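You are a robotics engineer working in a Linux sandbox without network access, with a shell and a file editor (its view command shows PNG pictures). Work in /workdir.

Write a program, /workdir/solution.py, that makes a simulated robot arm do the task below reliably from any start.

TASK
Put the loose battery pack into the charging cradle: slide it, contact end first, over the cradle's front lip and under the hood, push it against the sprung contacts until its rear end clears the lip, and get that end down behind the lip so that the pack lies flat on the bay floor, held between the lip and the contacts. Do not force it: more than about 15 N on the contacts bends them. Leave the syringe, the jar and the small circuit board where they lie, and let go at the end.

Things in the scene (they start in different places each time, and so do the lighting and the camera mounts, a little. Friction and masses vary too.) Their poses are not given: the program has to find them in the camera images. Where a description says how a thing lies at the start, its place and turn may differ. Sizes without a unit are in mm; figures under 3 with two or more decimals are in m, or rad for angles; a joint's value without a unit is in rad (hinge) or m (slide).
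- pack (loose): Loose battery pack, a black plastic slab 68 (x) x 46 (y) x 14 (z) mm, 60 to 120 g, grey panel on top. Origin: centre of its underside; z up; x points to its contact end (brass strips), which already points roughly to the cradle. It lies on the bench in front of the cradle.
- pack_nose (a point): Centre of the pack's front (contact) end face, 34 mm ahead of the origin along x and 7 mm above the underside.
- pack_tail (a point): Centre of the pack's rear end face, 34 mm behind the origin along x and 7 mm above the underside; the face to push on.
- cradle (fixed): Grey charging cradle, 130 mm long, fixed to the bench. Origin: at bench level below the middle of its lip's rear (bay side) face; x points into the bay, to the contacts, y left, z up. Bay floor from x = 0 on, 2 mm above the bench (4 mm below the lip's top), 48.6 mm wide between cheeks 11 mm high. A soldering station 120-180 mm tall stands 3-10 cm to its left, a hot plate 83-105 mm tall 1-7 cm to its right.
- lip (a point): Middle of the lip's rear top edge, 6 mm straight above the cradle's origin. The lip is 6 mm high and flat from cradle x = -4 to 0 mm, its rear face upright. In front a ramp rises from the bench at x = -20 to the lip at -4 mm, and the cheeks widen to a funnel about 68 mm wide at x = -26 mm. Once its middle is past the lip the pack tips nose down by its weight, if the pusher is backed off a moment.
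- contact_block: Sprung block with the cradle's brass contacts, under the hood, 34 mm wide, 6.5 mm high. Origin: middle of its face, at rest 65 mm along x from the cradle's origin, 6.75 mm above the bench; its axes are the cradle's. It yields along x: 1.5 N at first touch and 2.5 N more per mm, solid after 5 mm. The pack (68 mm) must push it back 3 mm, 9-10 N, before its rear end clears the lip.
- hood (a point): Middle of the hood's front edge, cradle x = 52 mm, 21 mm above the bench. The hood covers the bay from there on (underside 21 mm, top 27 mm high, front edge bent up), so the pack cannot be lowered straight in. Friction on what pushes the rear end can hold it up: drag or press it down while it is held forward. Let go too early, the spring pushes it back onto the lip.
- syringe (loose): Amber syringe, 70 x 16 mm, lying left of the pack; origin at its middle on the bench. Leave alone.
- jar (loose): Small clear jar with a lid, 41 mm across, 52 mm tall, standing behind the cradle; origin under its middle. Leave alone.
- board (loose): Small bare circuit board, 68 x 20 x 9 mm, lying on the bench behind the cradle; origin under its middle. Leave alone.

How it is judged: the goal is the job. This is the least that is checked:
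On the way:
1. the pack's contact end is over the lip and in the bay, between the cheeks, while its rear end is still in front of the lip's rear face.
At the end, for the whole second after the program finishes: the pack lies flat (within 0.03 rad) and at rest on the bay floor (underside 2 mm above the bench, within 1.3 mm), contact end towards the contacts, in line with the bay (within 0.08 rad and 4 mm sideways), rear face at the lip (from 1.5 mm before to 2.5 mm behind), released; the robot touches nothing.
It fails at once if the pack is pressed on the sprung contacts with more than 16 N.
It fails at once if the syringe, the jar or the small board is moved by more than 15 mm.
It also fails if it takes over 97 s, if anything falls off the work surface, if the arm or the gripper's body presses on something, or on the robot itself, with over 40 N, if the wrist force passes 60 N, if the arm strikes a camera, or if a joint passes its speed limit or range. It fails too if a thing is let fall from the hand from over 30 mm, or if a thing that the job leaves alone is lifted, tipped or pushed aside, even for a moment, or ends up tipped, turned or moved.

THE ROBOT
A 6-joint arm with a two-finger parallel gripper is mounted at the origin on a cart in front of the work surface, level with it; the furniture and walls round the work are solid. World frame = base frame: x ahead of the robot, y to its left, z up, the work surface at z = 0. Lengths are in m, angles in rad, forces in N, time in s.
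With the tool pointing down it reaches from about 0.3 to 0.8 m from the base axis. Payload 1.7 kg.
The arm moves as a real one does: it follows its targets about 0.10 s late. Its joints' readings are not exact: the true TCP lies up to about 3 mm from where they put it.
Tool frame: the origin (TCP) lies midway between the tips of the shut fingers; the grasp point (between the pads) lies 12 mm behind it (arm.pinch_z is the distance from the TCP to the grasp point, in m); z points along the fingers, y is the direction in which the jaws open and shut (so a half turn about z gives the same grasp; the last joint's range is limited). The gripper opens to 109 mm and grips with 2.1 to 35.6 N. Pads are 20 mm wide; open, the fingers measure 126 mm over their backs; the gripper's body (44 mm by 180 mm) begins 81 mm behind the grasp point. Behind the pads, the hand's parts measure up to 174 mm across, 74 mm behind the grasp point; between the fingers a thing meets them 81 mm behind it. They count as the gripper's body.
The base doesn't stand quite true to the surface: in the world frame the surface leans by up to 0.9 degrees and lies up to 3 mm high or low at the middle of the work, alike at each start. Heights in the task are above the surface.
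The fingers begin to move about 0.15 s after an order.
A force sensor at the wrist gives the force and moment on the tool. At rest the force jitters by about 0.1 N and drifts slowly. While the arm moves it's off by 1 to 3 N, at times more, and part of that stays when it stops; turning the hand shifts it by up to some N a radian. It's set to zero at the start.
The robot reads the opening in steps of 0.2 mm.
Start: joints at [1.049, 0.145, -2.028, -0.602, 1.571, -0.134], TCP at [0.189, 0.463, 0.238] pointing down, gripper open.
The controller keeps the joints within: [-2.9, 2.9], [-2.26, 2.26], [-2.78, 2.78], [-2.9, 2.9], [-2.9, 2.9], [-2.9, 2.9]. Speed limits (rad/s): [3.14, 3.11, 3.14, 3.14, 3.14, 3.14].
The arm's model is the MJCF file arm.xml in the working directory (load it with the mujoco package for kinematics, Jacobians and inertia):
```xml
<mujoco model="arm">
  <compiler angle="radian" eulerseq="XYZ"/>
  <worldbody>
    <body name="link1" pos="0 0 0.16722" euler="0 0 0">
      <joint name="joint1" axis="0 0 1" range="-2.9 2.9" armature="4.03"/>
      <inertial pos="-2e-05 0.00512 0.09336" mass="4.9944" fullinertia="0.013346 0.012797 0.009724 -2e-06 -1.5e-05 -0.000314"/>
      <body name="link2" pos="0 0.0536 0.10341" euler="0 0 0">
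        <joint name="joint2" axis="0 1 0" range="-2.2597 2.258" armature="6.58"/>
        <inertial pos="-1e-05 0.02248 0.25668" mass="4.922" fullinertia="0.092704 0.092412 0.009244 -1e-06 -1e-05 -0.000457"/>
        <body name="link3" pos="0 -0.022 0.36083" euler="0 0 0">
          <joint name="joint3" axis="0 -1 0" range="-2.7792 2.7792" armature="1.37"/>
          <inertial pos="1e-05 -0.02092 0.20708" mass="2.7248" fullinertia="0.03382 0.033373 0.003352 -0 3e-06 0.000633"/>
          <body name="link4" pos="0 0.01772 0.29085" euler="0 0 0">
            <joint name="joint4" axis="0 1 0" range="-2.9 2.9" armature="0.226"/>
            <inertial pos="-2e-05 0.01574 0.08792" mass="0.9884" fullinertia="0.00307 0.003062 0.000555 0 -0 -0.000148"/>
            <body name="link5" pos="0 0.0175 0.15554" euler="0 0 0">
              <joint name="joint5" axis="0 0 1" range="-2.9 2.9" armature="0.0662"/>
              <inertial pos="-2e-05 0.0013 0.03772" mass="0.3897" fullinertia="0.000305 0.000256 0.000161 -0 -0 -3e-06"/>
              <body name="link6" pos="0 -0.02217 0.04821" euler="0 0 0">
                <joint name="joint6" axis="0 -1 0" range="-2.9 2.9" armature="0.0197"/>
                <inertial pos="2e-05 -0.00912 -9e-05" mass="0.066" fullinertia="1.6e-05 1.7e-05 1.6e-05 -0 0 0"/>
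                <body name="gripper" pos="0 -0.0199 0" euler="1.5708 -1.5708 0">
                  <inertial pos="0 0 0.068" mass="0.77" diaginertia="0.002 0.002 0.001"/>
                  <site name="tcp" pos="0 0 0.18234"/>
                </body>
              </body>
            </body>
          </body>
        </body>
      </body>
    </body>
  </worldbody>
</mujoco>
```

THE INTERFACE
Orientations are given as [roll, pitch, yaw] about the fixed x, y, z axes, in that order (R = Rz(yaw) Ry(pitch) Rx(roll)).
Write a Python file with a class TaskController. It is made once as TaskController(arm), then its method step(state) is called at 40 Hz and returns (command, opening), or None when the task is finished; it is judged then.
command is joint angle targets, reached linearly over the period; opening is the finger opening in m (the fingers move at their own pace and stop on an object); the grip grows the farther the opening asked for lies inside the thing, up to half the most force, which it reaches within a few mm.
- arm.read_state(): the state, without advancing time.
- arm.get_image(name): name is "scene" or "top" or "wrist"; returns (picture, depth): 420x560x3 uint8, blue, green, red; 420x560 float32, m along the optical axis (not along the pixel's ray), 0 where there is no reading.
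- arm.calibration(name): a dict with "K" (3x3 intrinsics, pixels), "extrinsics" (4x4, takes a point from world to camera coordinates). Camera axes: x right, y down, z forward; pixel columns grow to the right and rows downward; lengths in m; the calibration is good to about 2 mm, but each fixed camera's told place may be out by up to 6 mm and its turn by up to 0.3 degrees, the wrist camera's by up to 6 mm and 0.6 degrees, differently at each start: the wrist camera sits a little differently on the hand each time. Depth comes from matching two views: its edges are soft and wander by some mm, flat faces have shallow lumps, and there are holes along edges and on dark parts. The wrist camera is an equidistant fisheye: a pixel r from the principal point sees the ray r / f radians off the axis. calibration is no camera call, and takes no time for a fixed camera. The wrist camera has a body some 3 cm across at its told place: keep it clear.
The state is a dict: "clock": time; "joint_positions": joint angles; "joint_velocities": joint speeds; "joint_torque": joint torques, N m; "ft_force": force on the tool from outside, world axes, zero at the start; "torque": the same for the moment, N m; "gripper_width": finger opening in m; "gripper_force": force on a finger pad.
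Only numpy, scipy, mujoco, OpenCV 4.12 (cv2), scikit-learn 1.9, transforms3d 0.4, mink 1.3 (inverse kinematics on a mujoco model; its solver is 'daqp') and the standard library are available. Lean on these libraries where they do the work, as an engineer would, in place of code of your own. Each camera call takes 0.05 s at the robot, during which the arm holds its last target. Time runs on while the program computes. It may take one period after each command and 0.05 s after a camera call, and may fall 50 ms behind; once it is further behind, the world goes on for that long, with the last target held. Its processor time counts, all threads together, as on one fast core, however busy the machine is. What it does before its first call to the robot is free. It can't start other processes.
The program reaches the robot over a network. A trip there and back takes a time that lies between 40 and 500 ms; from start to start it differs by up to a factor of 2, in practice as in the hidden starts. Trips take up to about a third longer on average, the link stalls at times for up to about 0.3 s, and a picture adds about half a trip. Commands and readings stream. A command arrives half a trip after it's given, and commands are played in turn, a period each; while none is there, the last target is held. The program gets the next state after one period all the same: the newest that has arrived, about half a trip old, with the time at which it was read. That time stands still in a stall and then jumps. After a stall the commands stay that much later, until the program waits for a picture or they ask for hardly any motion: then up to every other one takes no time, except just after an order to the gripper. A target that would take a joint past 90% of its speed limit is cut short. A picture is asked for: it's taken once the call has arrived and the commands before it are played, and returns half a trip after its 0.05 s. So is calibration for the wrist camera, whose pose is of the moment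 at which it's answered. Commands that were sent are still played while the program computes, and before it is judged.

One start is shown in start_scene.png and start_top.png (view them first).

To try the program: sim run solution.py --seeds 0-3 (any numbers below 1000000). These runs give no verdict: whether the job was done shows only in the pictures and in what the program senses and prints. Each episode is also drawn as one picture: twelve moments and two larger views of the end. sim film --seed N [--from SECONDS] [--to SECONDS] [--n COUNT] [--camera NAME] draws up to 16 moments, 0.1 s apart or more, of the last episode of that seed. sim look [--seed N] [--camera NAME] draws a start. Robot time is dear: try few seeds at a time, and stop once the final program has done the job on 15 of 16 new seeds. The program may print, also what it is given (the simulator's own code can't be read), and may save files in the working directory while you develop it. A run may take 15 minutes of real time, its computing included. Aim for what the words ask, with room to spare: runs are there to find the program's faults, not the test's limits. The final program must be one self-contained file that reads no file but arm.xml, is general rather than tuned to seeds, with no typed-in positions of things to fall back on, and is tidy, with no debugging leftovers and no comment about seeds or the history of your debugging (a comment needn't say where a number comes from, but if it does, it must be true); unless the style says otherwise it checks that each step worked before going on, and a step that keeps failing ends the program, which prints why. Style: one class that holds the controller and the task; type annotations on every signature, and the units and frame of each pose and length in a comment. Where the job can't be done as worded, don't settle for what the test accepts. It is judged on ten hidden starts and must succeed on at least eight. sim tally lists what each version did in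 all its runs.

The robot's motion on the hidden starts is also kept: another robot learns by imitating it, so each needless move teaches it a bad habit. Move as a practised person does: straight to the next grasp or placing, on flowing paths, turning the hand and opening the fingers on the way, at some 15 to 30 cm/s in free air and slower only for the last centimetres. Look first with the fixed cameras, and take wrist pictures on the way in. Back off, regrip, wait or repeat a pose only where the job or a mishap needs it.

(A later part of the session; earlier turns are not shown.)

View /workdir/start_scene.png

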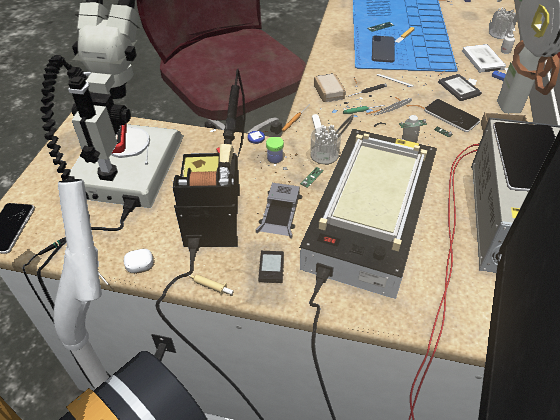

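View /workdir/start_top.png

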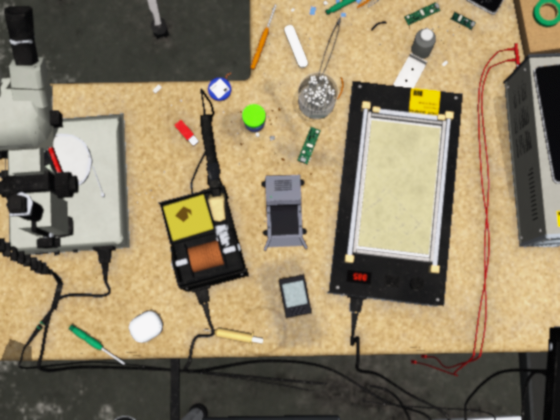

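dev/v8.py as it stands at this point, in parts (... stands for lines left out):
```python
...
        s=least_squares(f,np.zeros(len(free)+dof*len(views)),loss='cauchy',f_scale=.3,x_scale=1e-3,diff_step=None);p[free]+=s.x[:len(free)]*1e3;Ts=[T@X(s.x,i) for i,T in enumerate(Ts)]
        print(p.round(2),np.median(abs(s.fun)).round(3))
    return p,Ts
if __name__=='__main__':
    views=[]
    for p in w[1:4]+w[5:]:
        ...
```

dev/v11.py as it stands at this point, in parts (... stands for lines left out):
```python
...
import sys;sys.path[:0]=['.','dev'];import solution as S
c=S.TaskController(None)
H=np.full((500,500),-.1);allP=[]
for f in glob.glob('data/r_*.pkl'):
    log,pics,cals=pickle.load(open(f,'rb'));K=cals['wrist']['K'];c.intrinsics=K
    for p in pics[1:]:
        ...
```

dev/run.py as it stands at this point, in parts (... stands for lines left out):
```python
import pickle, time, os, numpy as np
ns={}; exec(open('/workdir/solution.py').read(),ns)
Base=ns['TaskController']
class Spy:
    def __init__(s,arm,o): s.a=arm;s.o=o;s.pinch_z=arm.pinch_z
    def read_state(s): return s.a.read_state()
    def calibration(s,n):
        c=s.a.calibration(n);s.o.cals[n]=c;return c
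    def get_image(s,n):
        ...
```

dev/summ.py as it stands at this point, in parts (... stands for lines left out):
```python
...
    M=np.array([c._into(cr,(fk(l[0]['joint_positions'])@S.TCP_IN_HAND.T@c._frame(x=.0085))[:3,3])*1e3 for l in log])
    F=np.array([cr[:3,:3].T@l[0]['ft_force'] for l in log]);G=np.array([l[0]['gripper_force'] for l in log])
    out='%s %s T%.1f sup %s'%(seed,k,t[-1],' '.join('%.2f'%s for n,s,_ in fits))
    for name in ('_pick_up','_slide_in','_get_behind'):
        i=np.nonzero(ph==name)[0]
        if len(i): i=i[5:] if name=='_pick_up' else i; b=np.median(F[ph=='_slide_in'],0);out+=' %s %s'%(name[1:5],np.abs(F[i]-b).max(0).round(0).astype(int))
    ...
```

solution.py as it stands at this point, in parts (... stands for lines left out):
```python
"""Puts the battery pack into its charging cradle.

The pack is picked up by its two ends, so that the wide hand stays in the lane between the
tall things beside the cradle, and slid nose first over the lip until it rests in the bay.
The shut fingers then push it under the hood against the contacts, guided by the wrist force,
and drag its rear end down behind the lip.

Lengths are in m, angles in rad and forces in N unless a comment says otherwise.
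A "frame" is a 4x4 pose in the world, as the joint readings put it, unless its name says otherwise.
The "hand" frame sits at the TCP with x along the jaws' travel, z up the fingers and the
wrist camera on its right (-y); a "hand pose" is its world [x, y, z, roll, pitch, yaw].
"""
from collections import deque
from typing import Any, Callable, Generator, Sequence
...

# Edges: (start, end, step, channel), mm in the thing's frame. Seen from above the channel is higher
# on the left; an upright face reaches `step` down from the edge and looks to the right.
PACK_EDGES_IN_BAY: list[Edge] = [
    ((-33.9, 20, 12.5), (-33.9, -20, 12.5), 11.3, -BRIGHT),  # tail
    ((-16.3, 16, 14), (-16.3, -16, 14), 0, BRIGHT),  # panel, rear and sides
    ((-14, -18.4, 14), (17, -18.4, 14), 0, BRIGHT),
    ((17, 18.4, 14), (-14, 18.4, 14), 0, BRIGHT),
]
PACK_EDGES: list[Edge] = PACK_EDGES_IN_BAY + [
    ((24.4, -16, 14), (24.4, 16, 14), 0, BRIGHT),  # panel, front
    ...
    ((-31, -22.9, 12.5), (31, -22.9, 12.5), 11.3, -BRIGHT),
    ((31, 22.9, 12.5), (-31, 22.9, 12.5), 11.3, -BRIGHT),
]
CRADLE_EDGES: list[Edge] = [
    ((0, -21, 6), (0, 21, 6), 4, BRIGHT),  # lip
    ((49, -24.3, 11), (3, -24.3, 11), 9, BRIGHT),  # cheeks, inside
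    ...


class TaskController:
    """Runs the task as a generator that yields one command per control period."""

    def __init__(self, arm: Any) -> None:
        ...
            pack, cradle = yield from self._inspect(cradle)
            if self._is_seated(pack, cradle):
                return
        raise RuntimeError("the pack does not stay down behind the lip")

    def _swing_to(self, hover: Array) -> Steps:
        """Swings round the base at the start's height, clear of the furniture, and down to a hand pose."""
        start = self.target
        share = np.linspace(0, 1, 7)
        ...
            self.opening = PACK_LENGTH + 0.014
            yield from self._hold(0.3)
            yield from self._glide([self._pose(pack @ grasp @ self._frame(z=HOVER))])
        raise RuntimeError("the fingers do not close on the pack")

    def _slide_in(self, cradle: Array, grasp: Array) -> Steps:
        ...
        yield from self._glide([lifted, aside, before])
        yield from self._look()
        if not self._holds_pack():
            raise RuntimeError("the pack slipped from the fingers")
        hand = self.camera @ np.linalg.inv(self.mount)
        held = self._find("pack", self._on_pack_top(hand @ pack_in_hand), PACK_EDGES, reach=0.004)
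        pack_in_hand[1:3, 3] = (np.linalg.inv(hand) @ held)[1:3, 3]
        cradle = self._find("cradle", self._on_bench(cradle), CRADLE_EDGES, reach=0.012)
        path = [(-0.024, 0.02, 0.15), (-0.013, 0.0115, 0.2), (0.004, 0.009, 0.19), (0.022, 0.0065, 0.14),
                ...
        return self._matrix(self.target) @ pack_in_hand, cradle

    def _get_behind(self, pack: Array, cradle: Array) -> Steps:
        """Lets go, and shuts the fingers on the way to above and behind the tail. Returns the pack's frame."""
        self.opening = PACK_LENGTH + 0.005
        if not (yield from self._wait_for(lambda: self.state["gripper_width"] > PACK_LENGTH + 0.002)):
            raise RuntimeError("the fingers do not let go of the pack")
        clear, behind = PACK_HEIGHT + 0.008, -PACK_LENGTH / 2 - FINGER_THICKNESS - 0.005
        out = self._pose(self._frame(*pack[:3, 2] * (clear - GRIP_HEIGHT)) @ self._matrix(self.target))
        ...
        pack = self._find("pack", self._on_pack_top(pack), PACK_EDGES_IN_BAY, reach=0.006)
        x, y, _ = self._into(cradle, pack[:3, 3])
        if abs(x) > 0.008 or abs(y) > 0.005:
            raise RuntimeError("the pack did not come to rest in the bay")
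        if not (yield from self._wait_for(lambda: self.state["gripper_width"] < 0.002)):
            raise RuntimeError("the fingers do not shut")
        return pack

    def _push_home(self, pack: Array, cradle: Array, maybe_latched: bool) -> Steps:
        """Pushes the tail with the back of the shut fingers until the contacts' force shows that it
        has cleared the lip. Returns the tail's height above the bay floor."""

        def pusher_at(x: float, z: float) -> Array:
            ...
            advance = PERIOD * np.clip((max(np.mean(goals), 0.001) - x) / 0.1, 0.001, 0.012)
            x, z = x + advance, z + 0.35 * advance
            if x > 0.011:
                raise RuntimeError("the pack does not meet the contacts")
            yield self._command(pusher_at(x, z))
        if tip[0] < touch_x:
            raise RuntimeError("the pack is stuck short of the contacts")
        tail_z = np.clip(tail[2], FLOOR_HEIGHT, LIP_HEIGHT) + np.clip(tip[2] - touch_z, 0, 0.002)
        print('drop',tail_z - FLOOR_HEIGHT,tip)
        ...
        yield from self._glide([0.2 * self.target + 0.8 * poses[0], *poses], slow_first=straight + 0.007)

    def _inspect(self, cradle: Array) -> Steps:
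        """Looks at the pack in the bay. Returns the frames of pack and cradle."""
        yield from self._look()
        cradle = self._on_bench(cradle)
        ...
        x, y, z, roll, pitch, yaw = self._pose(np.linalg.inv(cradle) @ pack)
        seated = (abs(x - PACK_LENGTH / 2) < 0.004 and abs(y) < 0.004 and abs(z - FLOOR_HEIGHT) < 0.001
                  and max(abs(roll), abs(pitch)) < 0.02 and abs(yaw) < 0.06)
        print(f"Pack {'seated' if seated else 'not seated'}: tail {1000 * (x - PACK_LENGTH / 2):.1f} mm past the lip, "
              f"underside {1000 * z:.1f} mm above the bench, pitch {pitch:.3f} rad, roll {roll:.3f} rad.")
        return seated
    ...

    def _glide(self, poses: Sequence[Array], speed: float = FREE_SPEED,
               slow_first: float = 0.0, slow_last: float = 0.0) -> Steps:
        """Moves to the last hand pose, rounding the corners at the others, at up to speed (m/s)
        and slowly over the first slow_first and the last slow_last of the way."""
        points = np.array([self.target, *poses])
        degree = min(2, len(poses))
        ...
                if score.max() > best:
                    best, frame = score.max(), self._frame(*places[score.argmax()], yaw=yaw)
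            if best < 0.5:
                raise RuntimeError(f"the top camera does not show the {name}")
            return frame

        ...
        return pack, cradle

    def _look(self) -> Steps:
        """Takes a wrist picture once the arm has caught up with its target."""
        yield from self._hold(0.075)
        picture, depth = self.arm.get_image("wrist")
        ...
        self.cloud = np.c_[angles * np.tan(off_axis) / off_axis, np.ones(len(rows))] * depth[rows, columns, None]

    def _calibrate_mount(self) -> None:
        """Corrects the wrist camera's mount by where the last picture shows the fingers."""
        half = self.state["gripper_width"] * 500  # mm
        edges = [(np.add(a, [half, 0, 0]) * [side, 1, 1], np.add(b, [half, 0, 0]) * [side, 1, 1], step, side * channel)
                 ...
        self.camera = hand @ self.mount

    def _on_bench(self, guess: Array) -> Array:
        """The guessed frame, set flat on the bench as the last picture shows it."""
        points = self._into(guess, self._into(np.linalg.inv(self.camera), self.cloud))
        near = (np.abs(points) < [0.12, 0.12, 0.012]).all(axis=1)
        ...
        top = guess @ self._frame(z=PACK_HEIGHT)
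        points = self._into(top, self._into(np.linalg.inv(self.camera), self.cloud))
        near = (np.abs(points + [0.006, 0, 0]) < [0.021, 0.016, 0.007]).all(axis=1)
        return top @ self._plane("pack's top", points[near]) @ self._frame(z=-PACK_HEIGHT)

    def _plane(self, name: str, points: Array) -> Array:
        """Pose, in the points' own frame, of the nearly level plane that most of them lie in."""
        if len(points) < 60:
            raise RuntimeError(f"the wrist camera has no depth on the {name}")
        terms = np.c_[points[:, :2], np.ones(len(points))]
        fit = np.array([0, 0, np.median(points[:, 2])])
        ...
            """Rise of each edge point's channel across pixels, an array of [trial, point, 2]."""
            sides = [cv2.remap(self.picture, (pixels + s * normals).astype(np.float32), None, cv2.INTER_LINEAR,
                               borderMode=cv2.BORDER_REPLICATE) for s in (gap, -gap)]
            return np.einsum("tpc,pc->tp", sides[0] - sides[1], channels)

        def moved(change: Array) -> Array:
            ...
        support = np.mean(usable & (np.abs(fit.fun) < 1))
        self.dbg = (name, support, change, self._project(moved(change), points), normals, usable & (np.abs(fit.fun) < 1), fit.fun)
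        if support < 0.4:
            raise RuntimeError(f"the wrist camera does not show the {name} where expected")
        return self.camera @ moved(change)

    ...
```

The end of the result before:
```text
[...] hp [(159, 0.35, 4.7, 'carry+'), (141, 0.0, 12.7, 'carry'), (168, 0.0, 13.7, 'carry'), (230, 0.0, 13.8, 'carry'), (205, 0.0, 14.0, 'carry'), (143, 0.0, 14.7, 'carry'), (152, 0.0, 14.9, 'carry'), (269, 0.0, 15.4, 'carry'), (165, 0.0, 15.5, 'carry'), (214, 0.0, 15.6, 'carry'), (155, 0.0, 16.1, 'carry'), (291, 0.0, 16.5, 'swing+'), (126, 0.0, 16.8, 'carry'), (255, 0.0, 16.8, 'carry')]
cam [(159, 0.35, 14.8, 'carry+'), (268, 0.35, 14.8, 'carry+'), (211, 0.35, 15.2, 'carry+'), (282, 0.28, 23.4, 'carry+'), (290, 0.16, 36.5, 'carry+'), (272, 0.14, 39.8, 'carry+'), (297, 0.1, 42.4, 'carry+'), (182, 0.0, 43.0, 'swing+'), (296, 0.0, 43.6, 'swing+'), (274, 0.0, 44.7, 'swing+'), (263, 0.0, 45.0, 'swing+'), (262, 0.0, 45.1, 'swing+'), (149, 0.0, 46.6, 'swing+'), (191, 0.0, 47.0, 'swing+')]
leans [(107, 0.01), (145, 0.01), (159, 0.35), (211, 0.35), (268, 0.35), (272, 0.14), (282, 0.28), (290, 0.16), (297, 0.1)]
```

```bash
cd /workdir; cat > dev/v12.py <<'E'
exec(open('dev/v8.py').read().split("if __name__")[0])
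def pk(x0,x1,y,zp,hl,hw,zt,zb): return box(-hl,hl,hw,zt,zt-zb,-LUM,3)+box(x0,x1,y,zp,0,LUM)
views=[]
for f in glob.glob('data/r_*.pkl'):
    log,pics,cals=pickle.load(open(f,'rb'))
    for p in pics[1:3]:
        for d,g,F,cam,mo in p['fits']:
            if d[0]=='pack' and F is not None: views.append((p['im'][0],np.linalg.inv(cam)@F,()))
print(len(views));bundle(pk,[-16.3,24.4,18.4,14,33.9,22.9,12.5,1.2],views,[0,1,2,4,5,6,7],3)
E
python dev/v12.py | tail -2
```

```text
[-16.05  24.25  18.2   14.    33.56  22.51  12.89   0.86] 0.118
[-16.06  24.25  18.2   14.    33.56  22.52  12.88   0.87] 0.116
```

```bash
cd /workdir; cat > solution.py <<'E'
"""Puts the battery pack into its charging cradle.

The pack is picked up by its two ends, so that the wide hand stays in the lane between the tall
things beside the cradle, and is slid nose first over the lip until it rests in the bay. The shut
fingers then push it under the hood against the contacts, guided by the wrist force, and drag its
tail down behind the lip.

Lengths are in m, angles in rad, forces in N and times in s unless a comment says otherwise.
A "frame" is a 4x4 pose in the world as the joint readings put it; `pack`, `cradle` and `hand` are
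frames. The hand frame sits at the TCP, with x along the jaws' travel, z up the fingers and the wrist
camera on its right (-y). A "hand pose" is that frame as world [x, y, z, roll, pitch, yaw].
"""
from collections import deque
from typing import Any, Callable, Generator, Sequence

import cv2
import mink
import mujoco
import numpy as np
from scipy.interpolate import BSpline
from scipy.optimize import least_squares
from scipy.spatial.transform import Rotation

Array = np.ndarray
Command = tuple[Array, float]  # joint targets (rad), finger opening (m)
Steps = Generator[Command, None, Any]
Patch = tuple[float, float, float, float]
Edge = tuple[Sequence[float], Sequence[float], float, Array]

PERIOD = 0.025  # s
TRIES = 3

# Pack and cradle, m in their own frames.
PACK_LENGTH = 0.068
PACK_HEIGHT = 0.014
FLOOR_HEIGHT = 0.002
LIP_HEIGHT = 0.006
CONTACTS_X = 0.065

# The hand, m in the hand frame.
TCP_IN_HAND = np.array([[0, -1, 0, 0], [-1, 0, 0, 0], [0, 0, -1, 0], [0, 0, 0, 1.0]])
FINGER_THICKNESS = 0.0085
BODY_HALF_LENGTH = 0.09
BODY_HALF_WIDTH = 0.022
BODY_HEIGHT = 0.086  # of its lowest parts

# The push. The tail clears the lip at 10 N, and the contacts' spring is solid at 14 N.
SPRING_PRELOAD = 1.5  # N
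SPRING_RATE = 2500.0  # N/m
SEAT_FORCE = 11.4  # N
ARM_GIVE = 0.00024  # m/N, how far the hand stays behind its target under a push
LIP_FRICTION = 0.2

# Motion.
GRIP_HEIGHT = 0.004  # m, fingertips above the pack's underside
WIDE = PACK_LENGTH + 0.014  # m, opening on the way to the pack
HOVER = 0.06  # m up the hand's z, from the grasp to where the wrist camera looks at the pack
PITCH = 0.09  # rad nose down, of the pack as it is set on the lip and of the hand from then on
FREE_SPEED = 0.28  # m/s
ACCELERATION = 0.9  # m/s^2
TURN_RADIUS = 0.12  # m of path that a radian of turning counts for

# Colour channels, as weights on blue, green and red.
BRIGHT = np.array([1.0, 1.0, 1.0]) / 3
WARM = np.array([-1.0, 0.0, 1.0])
BLUE = np.array([1.0, 0.0, 0.0])

# Plans seen from above: grey patches (x from, x to, half width, brightness), mm in the thing's frame.
PACK_PLAN: list[Patch] = [(-34, 34, 23, 0.2), (-16, 24, 18, 0.8)]
CRADLE_PLAN: list[Patch] = [(-20, 101, 30, 0.7), (0, 52, 24, 0.25)]

# Edges as the wrist camera shows them: (start, end, step, channel), mm in the thing's frame. Seen from
# above, the channel is higher on the left; an upright face looks to the right and reaches `step` down.
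PACK_EDGES_IN_BAY: list[Edge] = [
    ((-33.6, 20, 12.9), (-33.6, -20, 12.9), 12, -BRIGHT),  # tail
    ((-16.1, 16, 14), (-16.1, -16, 14), 0, BRIGHT),  # panel, rear and sides
    ((-14, -18.2, 14), (17, -18.2, 14), 0, BRIGHT),
    ((17, 18.2, 14), (-14, 18.2, 14), 0, BRIGHT),
]
PACK_EDGES: list[Edge] = PACK_EDGES_IN_BAY + [
    ((24.2, -16, 14), (24.2, 16, 14), 0, BRIGHT),  # panel, front
    ((33.6, -20, 12.9), (33.6, 20, 12.9), 12, -BRIGHT),  # nose and sides
    ((-31, -22.5, 12.9), (31, -22.5, 12.9), 12, -BRIGHT),
    ((31, 22.5, 12.9), (-31, 22.5, 12.9), 12, -BRIGHT),
]
CRADLE_EDGES: list[Edge] = [
    ((0, -21, 6), (0, 12, 6), 4, BRIGHT),  # lip
    ((49, -24.3, 11), (3, -24.3, 11), 9, BRIGHT),  # cheeks, inside
    ((10, 24.3, 11), (49, 24.3, 11), 9, BRIGHT),
    ((51.2, 12, 25.5), (51.2, -20, 25.5), 0, BRIGHT),  # hood
    ((-20, -8, 0), (-20, -25, 0), 0, -WARM),  # foot of the ramp
    ((20, -30.5, 11), (70, -30.5, 11), 11, -WARM),  # cheeks, outside
    ((48, 30.5, 11), (20, 30.5, 11), 11, -WARM),
]
# The front finger, mm in the hand frame with x counted from its pad's face.
FINGER_EDGES: list[Edge] = [
    ((3.15, -9.6, 3), (3.15, -9.6, 26), 0, WARM),  # pad against finger
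    ((3.15, -8, 28.8), (3.15, 7, 28.8), 0, WARM),
    ((7.3, -10, 0), (4.2, -10, 0), 0, BRIGHT),  # finger against background
    ((8.3, -10, 24), (8.3, -10, 2), 0, BRIGHT),
    ((-0.15, -7, 2.1), (-0.15, 7, 2.1), 0, BLUE),  # pad against background
    ((-0.15, 8.25, 3), (-0.15, 8.25, 25), 0, BLUE),
]


class TaskController:
    """Runs the task as a generator that yields one command per control period."""

    def __init__(self, arm: Any) -> None:
        cv2.setNumThreads(1)
        self.arm = arm
        model = mujoco.MjModel.from_xml_path("arm.xml")
        self.commanded = mink.Configuration(model)
        self.measured = mink.Configuration(model)
        self.tcp_task = mink.FrameTask("tcp", "site", position_cost=1.0, orientation_cost=0.3)
        self.state: dict[str, Any] = {}
        self.target = np.zeros(6)  # hand pose last commanded
        self.opening = WIDE  # m, finger opening to command
        self.intrinsics = np.eye(3)  # of the wrist camera, pixels
        self.mount = np.eye(4)  # the wrist camera's pose in the hand frame
        self.camera = np.eye(4)  # the wrist camera's frame at its last picture
        self.picture = np.zeros((0, 0, 3), np.float32)
        self.cloud = np.zeros((0, 3))  # that picture's points, m in the camera's frame
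        self.steps = self._task()

    def step(self, state: dict[str, Any]) -> Command | None:
        self.state = state
        try:
            return next(self.steps, None)
        except RuntimeError as failure:
            print(f"Stopped: {failure}.")
            return None

    # ------------------------------------------------------------------------------------------ task

    def _task(self) -> Steps:
        pack, cradle, grasp = self._survey()
        yield from self._swing_to(self._pose(pack @ grasp @ self._frame(z=HOVER)))
        cradle = yield from self._pick_up(pack, cradle, grasp)
        yield from self._carry(cradle, grasp)
        pack, cradle = yield from self._slide_in(cradle, grasp)
        pack = yield from self._get_behind(pack, cradle)
        for attempt in range(TRIES):
            drop = yield from self._push_home(pack, cradle, again=attempt > 0)
            yield from self._drag_down(cradle, drop)
            pack, cradle = yield from self._inspect(cradle)
            if self._is_seated(pack, cradle):
                return
        raise RuntimeError("the pack does not stay down behind the lip")

    def _survey(self) -> tuple[Array, Array, Array]:
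        """Looks from the top and reads the wrist camera's told mount.
        Returns rough frames of pack and cradle, and the grasp: the hand's 4x4 pose in the pack's frame."""
        picture, depth = self.arm.get_image("top")
        top, wrist = self.arm.calibration("top"), self.arm.calibration("wrist")
        self.state = self.arm.read_state()
        self.commanded.update(self.state["joint_positions"])
        self.target = self._pose(self._hand())
        self.intrinsics = wrist["K"]
        self.mount = np.linalg.inv(wrist["extrinsics"] @ self._hand())
        pack, cradle = self._find_from_above(picture, top)
        rows, columns = np.nonzero(depth)
        rays = np.c_[columns, rows, np.ones(len(rows))] @ np.linalg.inv(top["K"]).T
        points = self._into(top["extrinsics"] @ pack, rays * depth[rows, columns, None])
        return pack, cradle, self._choose_grasp(points)

    def _choose_grasp(self, points: Array) -> Array:
        """The hand's 4x4 pose in the pack's frame: upright, or leaning right as far as its body
        needs to clear the tall things among the points (m, pack's frame) on its left."""
        margin = 0.011  # m round the body
        shift = 0.02  # m to the right along the pack's ends, per rad of lean
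        rise = 0.008  # m up per rad of lean, to keep the pads' low corners off the bench
        x, y, z = points.T
        beside = (np.abs(x) < BODY_HALF_LENGTH + margin) & (y > -BODY_HALF_WIDTH) & (z > BODY_HEIGHT - margin)
        room = np.sort(y[beside])[5] if beside.sum() > 5 else np.inf  # the nearest few may be stray readings
        lean = np.clip((BODY_HALF_WIDTH + margin - room) / (BODY_HEIGHT + shift), 0, 0.35)
        return self._frame(y=-shift * lean, z=GRIP_HEIGHT + rise * lean, roll=lean)

    def _swing_to(self, hover: Array) -> Steps:
        """Swings round the base at the start's height, clear of the furniture, and down to a hand pose."""
        ends = np.array([self.target, hover])
        share = np.linspace(0, 1, 7)[1:]
        bearing = np.interp(share, [0, 1], np.arctan2(ends[:, 1], ends[:, 0]))
        radius = np.interp(share**2, [0, 1], np.hypot(ends[:, 0], ends[:, 1]))  # m from the base's axis
        arc = self.target + np.outer(share, hover - self.target)
        arc[:, 0], arc[:, 1], arc[:, 2] = radius * np.cos(bearing), radius * np.sin(bearing), self.target[2]
        yield from self._glide([*arc, hover])

    def _pick_up(self, pack: Array, cradle: Array, grasp: Array) -> Steps:
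        """Grips the pack by its ends. Returns the cradle's frame, rid of the top camera's error at the pack."""
        cradle_offset = cradle[:3, 3] - pack[:3, 3]  # m, world axes
        for attempt in range(TRIES):
            yield from self._look()
            self._calibrate_mount()
            pack = self._find("pack", self._on_bench(pack), PACK_EDGES, reach=0.018)
            if attempt == 0:
                cradle = self._frame(*(pack[:3, 3] + cradle_offset - cradle[:3, 3])) @ cradle
            hover, halfway, down = (self._pose(pack @ grasp @ self._frame(z=z)) for z in (HOVER, HOVER / 2, 0))
            yield from self._glide([halfway, down], slow_last=0.012)
            self.opening = PACK_LENGTH - 0.004
            if (yield from self._wait_for(self._holds_pack)):
                return cradle
            self.opening = WIDE
            yield from self._hold(0.3)
            yield from self._glide([hover])
        raise RuntimeError("the fingers do not close on the pack")

    def _carry(self, cradle: Array, grasp: Array) -> Steps:
        """Carries the pack, over whatever lies in the way, to just before the cradle's mouth.

        Any move to the right is made first, so that the pack goes round the soldering station's corner.
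        A leaning hand straightens up, so that the hot plate does not hide the cradle from its camera."""
        lean = self._pose(grasp)[3]
        before = self._nose_at(cradle, grasp, -0.028, 0.026 + 0.035 * lean, PITCH) - [0, 0, 0, lean, 0, 0]
        lifted = self.target.copy()
        lifted[2] = before[2] + 0.008  # m, world
        aside = 0.7 * lifted + 0.3 * before
        if before[1] < lifted[1]:
            aside[[0, 1, 5]] = lifted[0] + 0.01, before[1], before[5]
        yield from self._glide([lifted, aside, before])

    def _slide_in(self, cradle: Array, grasp: Array) -> Steps:
        """Slides the pack, tail high, through the funnel and over the lip until its middle is past the lip.
        Returns the frames of pack and cradle."""
        yield from self._look()
        if not self._holds_pack():
            raise RuntimeError("the pack slipped from the fingers")
        hand = self.camera @ np.linalg.inv(self.mount)
        pack_in_hand = np.linalg.inv(grasp)
        pack = self._find("pack", self._on_pack_top(hand @ pack_in_hand), PACK_EDGES, reach=0.004)
        pack_in_hand[1:3, 3] = self._into(hand, pack[:3, 3])[1:]  # the jaws have fixed the rest
        cradle = self._find("cradle", self._on_bench(cradle), CRADLE_EDGES, reach=0.012)
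        path = [(-0.024, 0.02, 0.15), (-0.013, 0.0115, 0.2), (0.004, 0.009, 0.19), (0.022, 0.0065, 0.14),
                (0.035, 0.005, PITCH)]  # the nose's x, z (m) and pitch in the cradle's frame
        poses = [self._nose_at(cradle, np.linalg.inv(pack_in_hand), *point) for point in path]
        yield from self._glide(poses, speed=0.08, slow_last=0.01)
        return self._frame(*self.target) @ pack_in_hand, cradle

    def _get_behind(self, pack: Array, cradle: Array) -> Steps:
        """Lets go, and shuts the fingers on the way to above and behind the tail. Returns the pack's frame."""
        self.opening = PACK_LENGTH + 0.005
        if not (yield from self._wait_for(self._has_let_go)):
            raise RuntimeError("the fingers do not let go of the pack")
        clear, behind = PACK_HEIGHT + 0.008, -PACK_LENGTH / 2 - FINGER_THICKNESS - 0.005  # m, pack's frame
        out = self.target + np.r_[pack[:3, 2] * (clear - GRIP_HEIGHT), 0, 0, 0]
        back = self._pose(pack @ self._frame(x=behind, z=clear - 0.002))
        for command in self._glide([(self.target + out) / 2, out, (out + back) / 2, back], speed=0.15):
            if self._into(pack, self.target[:3])[2] > PACK_HEIGHT + 0.003:
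                self.opening = 0.0
            yield command
        yield from self._look()
        pack = self._find("pack", self._on_pack_top(pack), PACK_EDGES_IN_BAY, reach=0.006)
        x, y, _, roll, _, _ = self._pose(np.linalg.inv(cradle) @ pack)  # m and rad, cradle's frame
        if abs(x) > 0.01 or abs(y) > 0.006 or abs(roll) > 0.08:
            raise RuntimeError("the pack did not come to rest in the bay")
        if not (yield from self._wait_for(self._is_shut)):
            raise RuntimeError("the fingers do not shut")
        return pack

    def _push_home(self, pack: Array, cradle: Array, again: bool) -> Steps:
        """Pushes the tail with the back of the shut fingers until the contacts' force shows that it has
        cleared the lip. Returns the tail's height (m) above the bay floor. Places are m in the cradle's frame."""
        tail = self._into(cradle, (pack @ self._frame(x=-PACK_LENGTH / 2))[:3, 3])
        touch_x = CONTACTS_X - PACK_LENGTH  # the tail's x when the nose meets the contacts
        start, z = touch_x - 0.004, LIP_HEIGHT + 0.0065
        landing = min(tail[0] - 0.005, start - 0.002)
        path = [(landing, tail[2] + 0.007), ((landing + start) / 2, z), (start, z)]
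        yield from self._glide([self._pusher_at(cradle, *point) for point in path], speed=0.07)

        # The readings are late, so each is turned into the target that would give the seating force,
        # which does not depend on when it was read. The fingers climb as they go, or the wrist's give
        # would wedge the tail down on the lip, whose friction would then hide the spring's force.
        # On a later try the tail may be caught on the lip already, with the spring loaded.
        first_touch = SEAT_FORCE - 2.0 if again else SPRING_PRELOAD  # N
        unloaded = deque([self.state["ft_force"]], maxlen=12)
        loads, goals = deque([0.0], maxlen=4), deque(maxlen=6)
        x, touch_z = start, z
        while np.mean(loads) < SEAT_FORCE - 0.3:
            tip = self._into(cradle, (self._hand() @ self._frame(x=FINGER_THICKNESS))[:3, 3])
            if tip[0] < start + 0.0005:
                unloaded.append(self.state["ft_force"])
            back, _, up = (self.state["ft_force"] - np.mean(unloaded, axis=0)) @ cradle[:3, :3] * [-1, 1, 1]
            loads.append(back - LIP_FRICTION * max(up, 0))
            if loads[-1] < SPRING_PRELOAD:
                touch_z = tip[2]
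            goals.append(tip[0] + (SEAT_FORCE - max(loads[-1], first_touch)) / SPRING_RATE + SEAT_FORCE * ARM_GIVE)
            goal = max(np.mean(goals), touch_x + 0.004)  # this far is safe without a reading
            speed = np.clip((goal - x) / 0.1, 0.001, 0.012)  # m/s; it creeps on until the force is there
            x, z = x + speed * PERIOD, z + 0.35 * speed * PERIOD
            if x > touch_x + 0.014:
                raise RuntimeError("the pack does not meet the contacts")
            yield self._command(self._pusher_at(cradle, x, z))
        if tip[0] < touch_x - 0.001:
            raise RuntimeError("the pack is stuck short of the contacts")
        tail_z = np.clip(tail[2], FLOOR_HEIGHT, LIP_HEIGHT) if again else LIP_HEIGHT
        return tail_z + np.clip(tip[2] - touch_z, 0, 0.002) - FLOOR_HEIGHT

    def _drag_down(self, cradle: Array, drop: float) -> Steps:
        """Drags the tail down by drop (m) with the fingers' friction, eases off and lifts the hand clear.

        Once the tail is on the floor, going on straight down would drive the yielding wrist forward and
        the pack into the contacts, so the end of the stroke slants back. Pitching a little in the
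        straight part keeps all joints turning one way; one that reversed would stick for a moment."""
        x, _, z = self._into(cradle, (self._frame(*self.target) @ self._frame(x=FINGER_THICKNESS))[:3, 3])
        straight = max(drop - 0.0006, 0.0005)  # m
        pitch = PITCH + 2.0 * straight
        # The rest of the way, m along the cradle's x and z from the straight part's end.
        path = [(0, 0), (-0.0007, -0.0008), (-0.0022, -0.0025), (-0.005, -0.003), (-0.008, -0.003),
                (-0.008, 0.005), (-0.008, 0.04)]
        poses = [self._pusher_at(cradle, x + dx, z - straight + dz, pitch) for dx, dz in path]
        yield from self._glide([0.2 * self.target + 0.8 * poses[0], *poses], slow_first=straight + 0.007)

    def _inspect(self, cradle: Array) -> Steps:
        """Looks at the pack in the bay. Returns the frames of pack and cradle."""
        yield from self._look()
        cradle = self._on_bench(cradle)
        seat = cradle @ self._frame(x=PACK_LENGTH / 2, z=FLOOR_HEIGHT)
        return self._find("pack", self._on_pack_top(seat), PACK_EDGES_IN_BAY, reach=0.006), cradle

    def _is_seated(self, pack: Array, cradle: Array) -> bool:
        """Whether the pack lies flat on the bay floor, which it can only do behind the lip."""
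        x, y, z, roll, pitch, yaw = self._pose(np.linalg.inv(cradle) @ pack)  # m and rad, cradle's frame
        seated = (abs(x - PACK_LENGTH / 2) < 0.005 and abs(y) < 0.005 and abs(yaw) < 0.06
                  and abs(z - FLOOR_HEIGHT) < 0.001 and max(abs(roll), abs(pitch)) < 0.02)
        print(f"Pack {'seated' if seated else 'not seated'}: tail {1000 * (x - PACK_LENGTH / 2):.1f} mm past the "
              f"lip, underside {1000 * z:.1f} mm above the bench, pitch {pitch:.3f} rad, roll {roll:.3f} rad.")
        return seated

    def _holds_pack(self) -> bool:
        return abs(self.state["gripper_width"] - PACK_LENGTH) < 0.002 and self.state["gripper_force"] > 3

    def _has_let_go(self) -> bool:
        return self.state["gripper_width"] > PACK_LENGTH + 0.002

    def _is_shut(self) -> bool:
        return self.state["gripper_width"] < 0.002

    def _nose_at(self, cradle: Array, grasp: Array, x: float, z: float, pitch: float) -> Array:
        """Hand pose that puts the held pack's lower front edge at x, z (m) and pitch in the cradle's frame."""
        return self._pose(cradle @ self._frame(x=x, z=z, pitch=pitch) @ self._frame(x=-PACK_LENGTH / 2) @ grasp)

    def _pusher_at(self, cradle: Array, x: float, z: float, pitch: float = PITCH) -> Array:
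        """Hand pose that puts the shut fingers' leading tip edge at x, z (m) and pitch in the cradle's frame."""
        return self._pose(cradle @ self._frame(x=x, z=z, pitch=pitch) @ self._frame(x=-FINGER_THICKNESS))

    # ---------------------------------------------------------------------------------------- motion

    def _command(self, pose: Array) -> Command:
        """The command for a hand pose near the last one."""
        self.target = pose
        self.tcp_task.set_target(mink.SE3.from_matrix(self._frame(*pose) @ TCP_IN_HAND))
        for _ in range(2):
            move = mink.solve_ik(self.commanded, [self.tcp_task], 1.0, "daqp", damping=1e-8)
            self.commanded.integrate_inplace(move, 1.0)
        return self.commanded.q, self.opening

    def _glide(self, poses: Sequence[Array], speed: float = FREE_SPEED,
               slow_first: float = 0.0, slow_last: float = 0.0) -> Steps:
        """Moves to the last hand pose, rounding the corners at the others, at up to speed (m/s)
        and slowly over the first slow_first and the last slow_last (m) of the way."""
        points = np.array([self.target, *poses])
        degree = min(2, len(poses))
        knots = np.r_[[0] * degree, np.linspace(0, 1, len(points) - degree + 1), [1] * degree]
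        path = BSpline(knots, points, degree)(np.linspace(0, 1, 300))
        moves = np.diff(path, axis=0) * np.repeat([1, TURN_RADIUS], 3)
        lengths = np.linalg.norm(moves, axis=1) + 1e-9
        marks = np.r_[0, np.cumsum(lengths)]  # m along the path
        gone = marks[1:] - lengths / 2
        left = marks[-1] - gone
        curvature = np.linalg.norm(np.gradient(moves / lengths[:, None], axis=0), axis=1) / lengths
        squared_limits = np.minimum.reduce([
            np.where(gone < slow_first, 0.015, np.where(left < slow_last, 0.04, speed)) ** 2,
            ACCELERATION / (curvature + 1e-6),
            2 * ACCELERATION * np.minimum(gone, left)])
        speeds = np.sqrt((squared_limits + 2 * ACCELERATION * np.abs(gone - gone[:, None])).min(axis=1))
        times = np.r_[0, np.cumsum(lengths / speeds)]
        window = np.hanning(8)[1:-1]  # rounds off the changes of acceleration
        ticks = np.arange(2 - len(window), times[-1] / PERIOD + len(window)) * PERIOD
        for distance in np.convolve(np.interp(ticks, times, marks), window / window.sum(), "valid"):
            yield self._command(np.array([np.interp(distance, marks, column) for column in path.T]))

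    def _hold(self, seconds: float) -> Steps:
        for _ in range(round(seconds / PERIOD)):
            yield self._command(self.target)

    def _wait_for(self, condition: Callable[[], bool], seconds: float = 2.0) -> Steps:
        """Holds still until the condition is met. Returns whether it was met in time."""
        for _ in range(round(seconds / PERIOD)):
            if condition():
                return True
            yield self._command(self.target)
        return False

    def _hand(self) -> Array:
        """The hand's frame in the latest state."""
        self.measured.update(self.state["joint_positions"])
        return self.measured.get_transform_frame_to_world("tcp", "site").as_matrix() @ TCP_IN_HAND.T

    # ------------------------------------------------------------------------------------ top camera

    def _find_from_above(self, picture: Array, calibration: dict[str, Array]) -> tuple[Array, Array]:
        """Rough frames of pack and cradle, from matching their plans against a map of the bench ahead."""
        cell, corner, size = 0.003, np.array([0.25, -0.4]), (200, 267)  # m; world x, y (m) of cell 0; cells
        cell_to_world = np.array([[cell, 0, corner[0]], [0, cell, corner[1]], [0, 0, PACK_HEIGHT], [0, 0, 1]])
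        warp = calibration["K"] @ calibration["extrinsics"][:3] @ cell_to_world
        colour = cv2.warpPerspective(picture, warp, size, flags=cv2.INTER_LINEAR | cv2.WARP_INVERSE_MAP) + 10.0
        bench_map = np.dstack([np.log(colour @ BRIGHT), 2 * (colour @ WARM) / (colour @ BRIGHT)]).astype(np.float32)

        def match(name: str, plan: Sequence[Patch], centre: Array, radius: float) -> Array:
            """Frame in which the plan fits best, within radius (m) of centre (world x, y)."""
            best, frame = 0.0, np.eye(4)
            for yaw in np.arange(-0.6, 0.61, 0.06):
                template, origin = self._template(plan, yaw, cell)
                scores = cv2.matchTemplate(bench_map, template, cv2.TM_CCOEFF_NORMED)
                places = corner + origin + cell * np.indices(scores.shape)[::-1].reshape(2, -1).T  # m, world
                scores = scores.ravel() * (np.linalg.norm(places - centre, axis=1) < radius)
                if scores.max() > best:
                    best, frame = scores.max(), self._frame(*places[scores.argmax()], yaw=yaw)
            if best < 0.5:
                raise RuntimeError(f"the top camera does not show the {name}")
            return frame

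        cradle = match("cradle", CRADLE_PLAN, np.zeros(2), 0.8)
        return match("pack", PACK_PLAN, (cradle @ self._frame(x=-0.2))[:2, 3], 0.16), cradle

    def _template(self, plan: Sequence[Patch], yaw: float, cell: float) -> tuple[Array, Array]:
        """A plan, turned by yaw, on the warm-coloured bench as a map (log brightness, warmth) with cells
        of the given size (m); and the thing's origin, m along the world's x and y from the first cell."""
        first, last, half_width, _ = plan[0]  # mm
        middle, border, detail = (first + last) / 2, 15, 4  # mm, mm, pixels drawn per cell
        half = np.ceil(np.array([last - middle + border, half_width + border]) / 1000 / cell).astype(int)
        turn = self._frame(yaw=yaw)[:2, :2]
        origin = half * cell - turn[:, 0] * middle / 1000
        drawing = np.full((*(detail * (2 * half[::-1] + 1)), 2), (0, 1), np.float32)
        for x0, x1, y, brightness in plan:
            outline = np.array([[x0, -y], [x1, -y], [x1, y], [x0, y]]) / 1000 @ turn.T + origin
            cv2.fillConvexPoly(drawing, np.int32(detail * (outline / cell + 0.5)), (np.log(brightness), 0))
        return cv2.resize(drawing, None, fx=1 / detail, fy=1 / detail, interpolation=cv2.INTER_AREA), origin

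    # ---------------------------------------------------------------------------------- wrist camera

    def _look(self) -> Steps:
        """Takes a wrist picture once the arm has caught up with its target."""
        yield from self._hold(0.075)
        picture, depth = self.arm.get_image("wrist")
        self.state = self.arm.read_state()
        self.camera = self._hand() @ self.mount
        self.picture = cv2.GaussianBlur(picture.astype(np.float32), (0, 0), 0.7)
        rows, columns = 3 * np.array(np.nonzero(depth[::3, ::3]))
        angles = (np.c_[columns, rows] - self.intrinsics[:2, 2]) / self.intrinsics[0, 0]
        off_axis = np.linalg.norm(angles, axis=1, keepdims=True) + 1e-9
        self.cloud = np.c_[angles * np.tan(off_axis) / off_axis, np.ones(len(rows))] * depth[rows, columns, None]

    def _calibrate_mount(self) -> None:
        """Corrects the wrist camera's mount by where the last picture shows the fingers."""
        to_pad = np.array([1000 * self.state["gripper_width"] / 2, 0, 0])  # mm, hand frame
        edges = [((to_pad + start) * [side, 1, 1], (to_pad + end) * [side, 1, 1], step, side * channel)
                 for side in (1, -1) for start, end, step, channel in FINGER_EDGES]
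        hand = self.camera @ np.linalg.inv(self.mount)
        self.mount = np.linalg.inv(self._find("fingers", hand, edges, reach=0.009, free_height=True)) @ self.camera
        self.camera = hand @ self.mount

    def _on_bench(self, guess: Array) -> Array:
        """The guessed frame, set flat on the bench as the last picture shows it."""
        points = self._into(np.linalg.inv(self.camera) @ guess, self.cloud)
        near = (np.abs(points) < [0.12, 0.12, 0.012]).all(axis=1)  # m, guessed frame
        return guess @ self._plane("bench", points[near])

    def _on_pack_top(self, guess: Array) -> Array:
        """The pack's guessed frame, with the height and tilt that its top has in the last picture."""
        top = guess @ self._frame(z=PACK_HEIGHT)
        points = self._into(np.linalg.inv(self.camera) @ top, self.cloud)
        near = (np.abs(points + [0.006, 0, 0]) < [0.021, 0.016, 0.009]).all(axis=1)  # m, short of the hood
        return top @ self._plane("pack's top", points[near]) @ self._frame(z=-PACK_HEIGHT)

    def _plane(self, name: str, points: Array) -> Array:
        """4x4 pose, in the points' own frame, of the nearly level plane that most of the points (m) lie in."""
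        if len(points) < 60:
            raise RuntimeError(f"the wrist camera has no depth on the {name}")
        terms = np.c_[points[:, :2], np.ones(len(points))]
        fit = np.array([0, 0, np.median(points[:, 2])])
        for band in (0.004, 0.003, 0.002, 0.0015):  # m either side of the plane
            inside = np.abs(terms @ fit - points[:, 2]) < band
            fit = np.linalg.lstsq(terms[inside], points[inside, 2], rcond=None)[0]
        return self._frame(z=fit[2], roll=np.arctan(fit[1]), pitch=-np.arctan(fit[0]))

    def _find(self, name: str, guess: Array, edges: Sequence[Edge], reach: float, free_height: bool = False) -> Array:
        """The frame in which the edges best match the last picture: the guessed one, turned about its z
        and shifted by up to reach (m) along its x and y, and its z too if free_height."""
        in_camera = np.linalg.inv(self.camera) @ guess
        points, tangents, channels = self._edge_points(edges, np.linalg.inv(in_camera)[:3, 3])
        along = self._project(in_camera, points + 1e-4 * tangents) - self._project(in_camera, points)
        normals = along[:, ::-1] * [1, -1] / np.linalg.norm(along, axis=1, keepdims=True)

        def contrast(pixels: Array, gap: float) -> Array:
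            """Rise of each point's channel across its edge, gap pixels to either side of pixels[trial, point]."""
            left, right = (cv2.remap(self.picture, (pixels + side * normals).astype(np.float32), None,
                                     cv2.INTER_LINEAR, borderMode=cv2.BORDER_REPLICATE) for side in (gap, -gap))
            return np.einsum("tpc,pc->tp", left - right, channels)

        def moved(change: Array) -> Array:
            """The thing's 4x4 pose in the camera's frame after a change of [yaw, x, y(, z)] in its own."""
            return in_camera @ self._frame(*change[1:], yaw=change[0])

        def misfit(change: Array, found: Array, usable: Array) -> Array:
            """Distances (pixels) across the edges from the changed model to where they were found."""
            return ((self._project(moved(change), points) - found) * normals).sum(axis=1) * usable

        grid = np.arange(-reach, reach + 1e-6, 0.001)
        shifts = np.stack(np.meshgrid(grid, grid, grid[::3] if free_height else [0]), axis=-1).reshape(-1, 3)
        rises = contrast(self._project(in_camera, points + shifts[:, None]), 1.5)
        change = np.r_[0, shifts[np.sqrt(np.clip(rises, 0, 40)).sum(axis=1).argmax(), :2 + free_height]]
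        for span in (5.0, 3.0, 2.0):  # pixels searched on either side of an edge
            pixels = self._project(moved(change), points)
            offsets = np.arange(-span, span + 0.01, 0.25)
            rises = contrast(pixels + offsets[:, None, None] * normals, 1.0)
            peaks = np.maximum(rises - 0.7 * rises.max(axis=0), 0)
            found = pixels + normals * (offsets @ peaks / (peaks.sum(axis=0) + 1e-9))[:, None]
            visible = ((pixels > 4) & (pixels < np.array(self.picture.shape[1::-1]) - 4)).all(axis=1)
            usable = visible & (rises.max(axis=0) > 5)
            fit = least_squares(misfit, change, args=(found, usable), loss="cauchy", f_scale=span / 5,
                                x_scale="jac", max_nfev=10)
            change = fit.x
        if np.mean(usable & (np.abs(fit.fun) < 1)) < 0.4:
            raise RuntimeError(f"the wrist camera does not show the {name} where expected")
        return self.camera @ moved(change)

    @staticmethod
    def _edge_points(edges: Sequence[Edge], eye: Array) -> tuple[Array, Array, Array]:
        """Points along the edges as seen from eye (both m in the thing's frame), their directions and channels."""
        points, tangents, channels = [], [], []
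        for start, end, step, channel in edges:
            start, end = np.array(start) / 1000, np.array(end) / 1000
            length = np.linalg.norm(end - start)
            count = 12 if length > 0.01 else 4
            face_shows = np.cross(end - start, eye - start)[2] < 0
            points.append(np.linspace(start, end, count) - [0, 0, face_shows * step / 1000])
            tangents += [(end - start) / length] * count
            channels += [channel] * count
        return np.vstack(points), np.array(tangents), np.array(channels)

    def _project(self, in_camera: Array, points: Array) -> Array:
        """Fisheye pixels of points (m) given in a frame whose 4x4 pose in the wrist camera's frame is in_camera."""
        seen = points @ in_camera[:3, :3].T + in_camera[:3, 3]
        sideways = np.hypot(seen[..., :1], seen[..., 1:2]) + 1e-12
        angles = seen[..., :2] / sideways * np.arctan2(sideways, seen[..., 2:])
        return angles * self.intrinsics[0, 0] + self.intrinsics[:2, 2]

    # -------------------------------------------------------------------------------------- geometry

    @staticmethod
    def _frame(x: float = 0, y: float = 0, z: float = 0, roll: float = 0, pitch: float = 0, yaw: float = 0) -> Array:
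        """4x4 pose from a place (m) and turns (rad) about the fixed x, y and z axes."""
        frame = np.eye(4)
        frame[:3, :3] = Rotation.from_euler("xyz", [roll, pitch, yaw]).as_matrix()
        frame[:3, 3] = x, y, z
        return frame

    @staticmethod
    def _pose(frame: Array) -> Array:
        """[x, y, z, roll, pitch, yaw] (m, rad) of a 4x4 pose."""
        return np.r_[frame[:3, 3], Rotation.from_matrix(frame[:3, :3]).as_euler("xyz")]

    @staticmethod
    def _into(frame: Array, points: Array) -> Array:
        """Points (m), given in the coordinates that the 4x4 pose is given in, in that pose's own."""
        return (points - frame[:3, 3]) @ frame[:3, :3]
E
python - <<'E'
s=open('dev/run.py').read()
s=s.replace("Base=ns['TaskController']","""Base=ns['TaskController']
_ls=ns['least_squares'];LAST={}
def ls(*a,**k):
    r=_ls(*a,**k);LAST['r']=r;LAST['a']=k['args'];return r
ns['least_squares']=ls""")
s=s.replace("""        finally:
""","""        finally:
            r=LAST['r'];found,us=LAST['a'];good=us&(abs(r.fun)<1);self.dbg=(name,good.mean(),r.x,found,None,good,r.fun)
""")
open('dev/run.py','w').write(s)
s=open('dev/summ.py').read()
s=s.replace("('_pick_up','_slide_in','_get_behind')","('_swing_to','_pick_up','_carry','_slide_in','_get_behind')")
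open('dev/summ.py','w').write(s)
E
cat > dev/off2.py <<'E'
exec(open('dev/run.py').read())
import glob
np.set_printoptions(precision=1,suppress=True,linewidth=150)
for f in sorted(glob.glob('data/r_*.pkl')):
    log,pics,cals=pickle.load(open(f,'rb'))
    class A:
        pinch_z=0
        def get_image(s,n): return s.p['im']
        def calibration(s,n): return cals[n]
        def read_state(s): return s.p['s']
    a=A();c=TaskController(a);a.p=pics[0];pk,cr,g=c._survey();print(f,c._pose(pk)*1e3,c._pose(cr)*1e3,c._pose(g)[3]*1e3)
    for i,a.p in enumerate(pics[1:]):
        list(c._look())
        if i==0: c._calibrate_mount()
        for d,g,F,_,_ in a.p['fits']:
            if d[0]=='fingers' or F is None: continue
            c._find(d[0],g,ns['CRADLE_EDGES'] if d[0]=='cradle' else ns['PACK_EDGES'] if i<2 else ns['PACK_EDGES_IN_BAY'],.012);print('      was %.2f'%d[1],c._pose(F)*1e3)
E
python dev/off2.py
```

```text
data/r_2107.pkl [430. -40.   0.   0.   0. 120.] [ 548.8  -44.2    0.     0.     0.  -120. ] 0.0
4.50 fingers sup 0.99 change [ 5.9 -3.   3.5  2.3] pose [428.1 -37.5  67.5  -1.1  -2.8 125.5] cpu 0.176
4.50 pack    sup 1.00 change [16.6 -2.1  1.1] pose [427.8 -39.2  -0.7  -2.7 -12.6 136.6] cpu 0.048
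      was 1.00 [427.8 -39.1  -0.7  -2.7 -12.6 138. ]
7.29 pack    sup 1.00 change [-0.  0. -0.] pose [ 485.6  -36.4   29.     4.8   89.9 -119.8] cpu 0.033
      was 1.00 [ 485.6  -36.6   29.     4.5   89.9 -122.2]
7.29 cradle  sup 0.96 change [ 9.7 -1.9 -0.2] pose [ 544.7  -43.2   -3.2   -1.7   -3.3 -110.3] cpu 0.034
      was 0.82 [ 544.7  -43.2   -3.2   -1.7   -3.3 -109.1]
10.16 pack    sup 0.90 change [-2.6  1.3 -2. ] pose [ 546.2  -45.4    5.6   -1.5  108.6 -111.9] cpu 0.045
      was 0.90 [ 546.4  -45.3    5.6   -1.4  108.6 -110.7]
14.42 pack    sup 0.96 change [6.8 1.1 0.7] pose [ 579.7  -46.3    0.1    0.5   -7.4 -102.3] cpu 0.009
      was 0.96 [ 580.   -46.2    0.1    0.5   -7.4 -101.2]
data/r_23990.pkl [415.  11.   0.   0.   0. 240.] [611.6 -45.4   0.    0.    0.   60. ] 343.6731002538692
4.57 fingers sup 0.64 change [-5.5 -0.3 -2.2 -0.1] pose [422.7 -15.3  64.1 313.8  -0.1 236.3] cpu 0.173
4.57 pack    sup 0.99 change [-47.1   3.9   2.8] pose [418.1  14.7  -0.6  -3.8  -0.9 192.9] cpu 0.048
      was 0.99 [418.   14.9  -0.6  -3.8  -0.9 190.6]
data/r_2621.pkl [466. -49.   0.   0.   0.  60.] [608.8 -62.8   0.    0.    0.  120. ] 0.0
4.51 fingers sup 1.00 change [-6.   1.8 -4.3  1.7] pose [469.1 -52.7  67.   -0.8  -2.5  55.6] cpu 0.143
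4.51 pack    sup 1.00 change [ 1.3  3.1 -1.1] pose [469.2 -49.9   0.1  -3.4  -0.7  61.3] cpu 0.048
      was 1.00 [469.2 -49.8   0.1  -3.4  -0.7  64.1]
7.17 pack    sup 1.00 change [-0.6 -0.2  0.9] pose [550.7 -70.3  29.8  -2.1  85.7 119.2] cpu 0.046
      was 0.84 [550.9 -70.1  29.7  -2.   85.7 120.5]
7.17 cradle  sup 0.83 change [-2.3 -2.4  2. ] pose [609.4 -61.9  -1.3  -3.8   3.  117.7] cpu 0.034
      was 0.71 [609.3 -61.9  -1.3  -3.8   3.  117.8]
9.85 pack    sup 0.92 change [ 1.9 -1.9 -1.2] pose [609.  -63.2   5.   -9.4  27.4 119.6] cpu 0.045
      was 0.92 [609.2 -63.1   5.   -9.4  27.4 121.8]
13.87 pack    sup 0.73 change [0. 0. 0.] pose [643.2 -57.8   0.6   0.2  -1.1 117.8] cpu 0.018
      was 0.96 [643.7 -57.2   0.6   0.1  -1.1 119.3]
data/r_4062.pkl [427. -13.   0.   0.   0. 120.] [ 602.8  -56.2    0.     0.     0.  -120. ] 0.0
4.42 fingers sup 0.86 change [-5.8 -2.1  4.8 -0.6] pose [425.8  -8.9  64.6  -0.8  -2.7 114.1] cpu 0.156
4.42 pack    sup 1.00 change [ 9.7 -4.5 -0.4] pose [422.6 -14.    0.3  -4.8   1.  129.7] cpu 0.047
      was 1.00 [422.6 -13.8   0.3  -4.8   1.  129. ]
7.30 pack    sup 0.96 change [ 0.3 -0.3 -0.3] pose [ 536.9  -50.    29.9    2.8   88.4 -118.5] cpu 0.045
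      was 0.67 [ 536.7  -49.8   29.9    2.9   88.4 -117. ]
7.30 cradle  sup 0.96 change [37.2 -3.9 -1.4] pose [594.4 -57.8  -1.7  -3.8   5.4 -82.8] cpu 0.060
      was 0.82 [594.4 -57.7  -1.7  -3.8   5.4 -83. ]
10.16 pack    sup 0.88 change [-4.7 -2.4 -1.7] pose [593.4 -59.3   4.5  -3.9  18.9 -87.8] cpu 0.035
      was 0.88 [593.7 -59.1   4.5  -3.9  18.9 -87.5]
14.53 pack    sup 0.92 change [1.4 0.2 1. ] pose [628.6 -59.5   0.2  -0.2   6.8 -81.6] cpu 0.009
      was 0.94 [628.9 -59.2   0.2  -0.2   6.8 -80.3]
data/r_7545.pkl [409.  32.   0.   0.   0. 120.] [524.5 -58.    0.    0.    0.   -0. ] 350.0
4.08 fingers sup 0.64 change [-2.4  2.9 -3.  -4.3] pose [417.1   2.8  59.2 348.2  -1.1 118. ] cpu 0.143
4.08 pack    sup 1.00 change [25.8  8.5  0.6] pose [417.4  33.6  -1.1  -7.7  -4.3 145.8] cpu 0.034
      was 1.00 [417.5  33.8  -1.1  -7.7  -4.3 146.5]
6.74 pack    sup 0.80 change [ 4.3 -0.2  0.5] pose [471.5 -54.5  28.7   0.5  89.8   6.9] cpu 0.047
      was 0.79 [471.6 -54.3  28.7   0.6  89.8   7.3]
```

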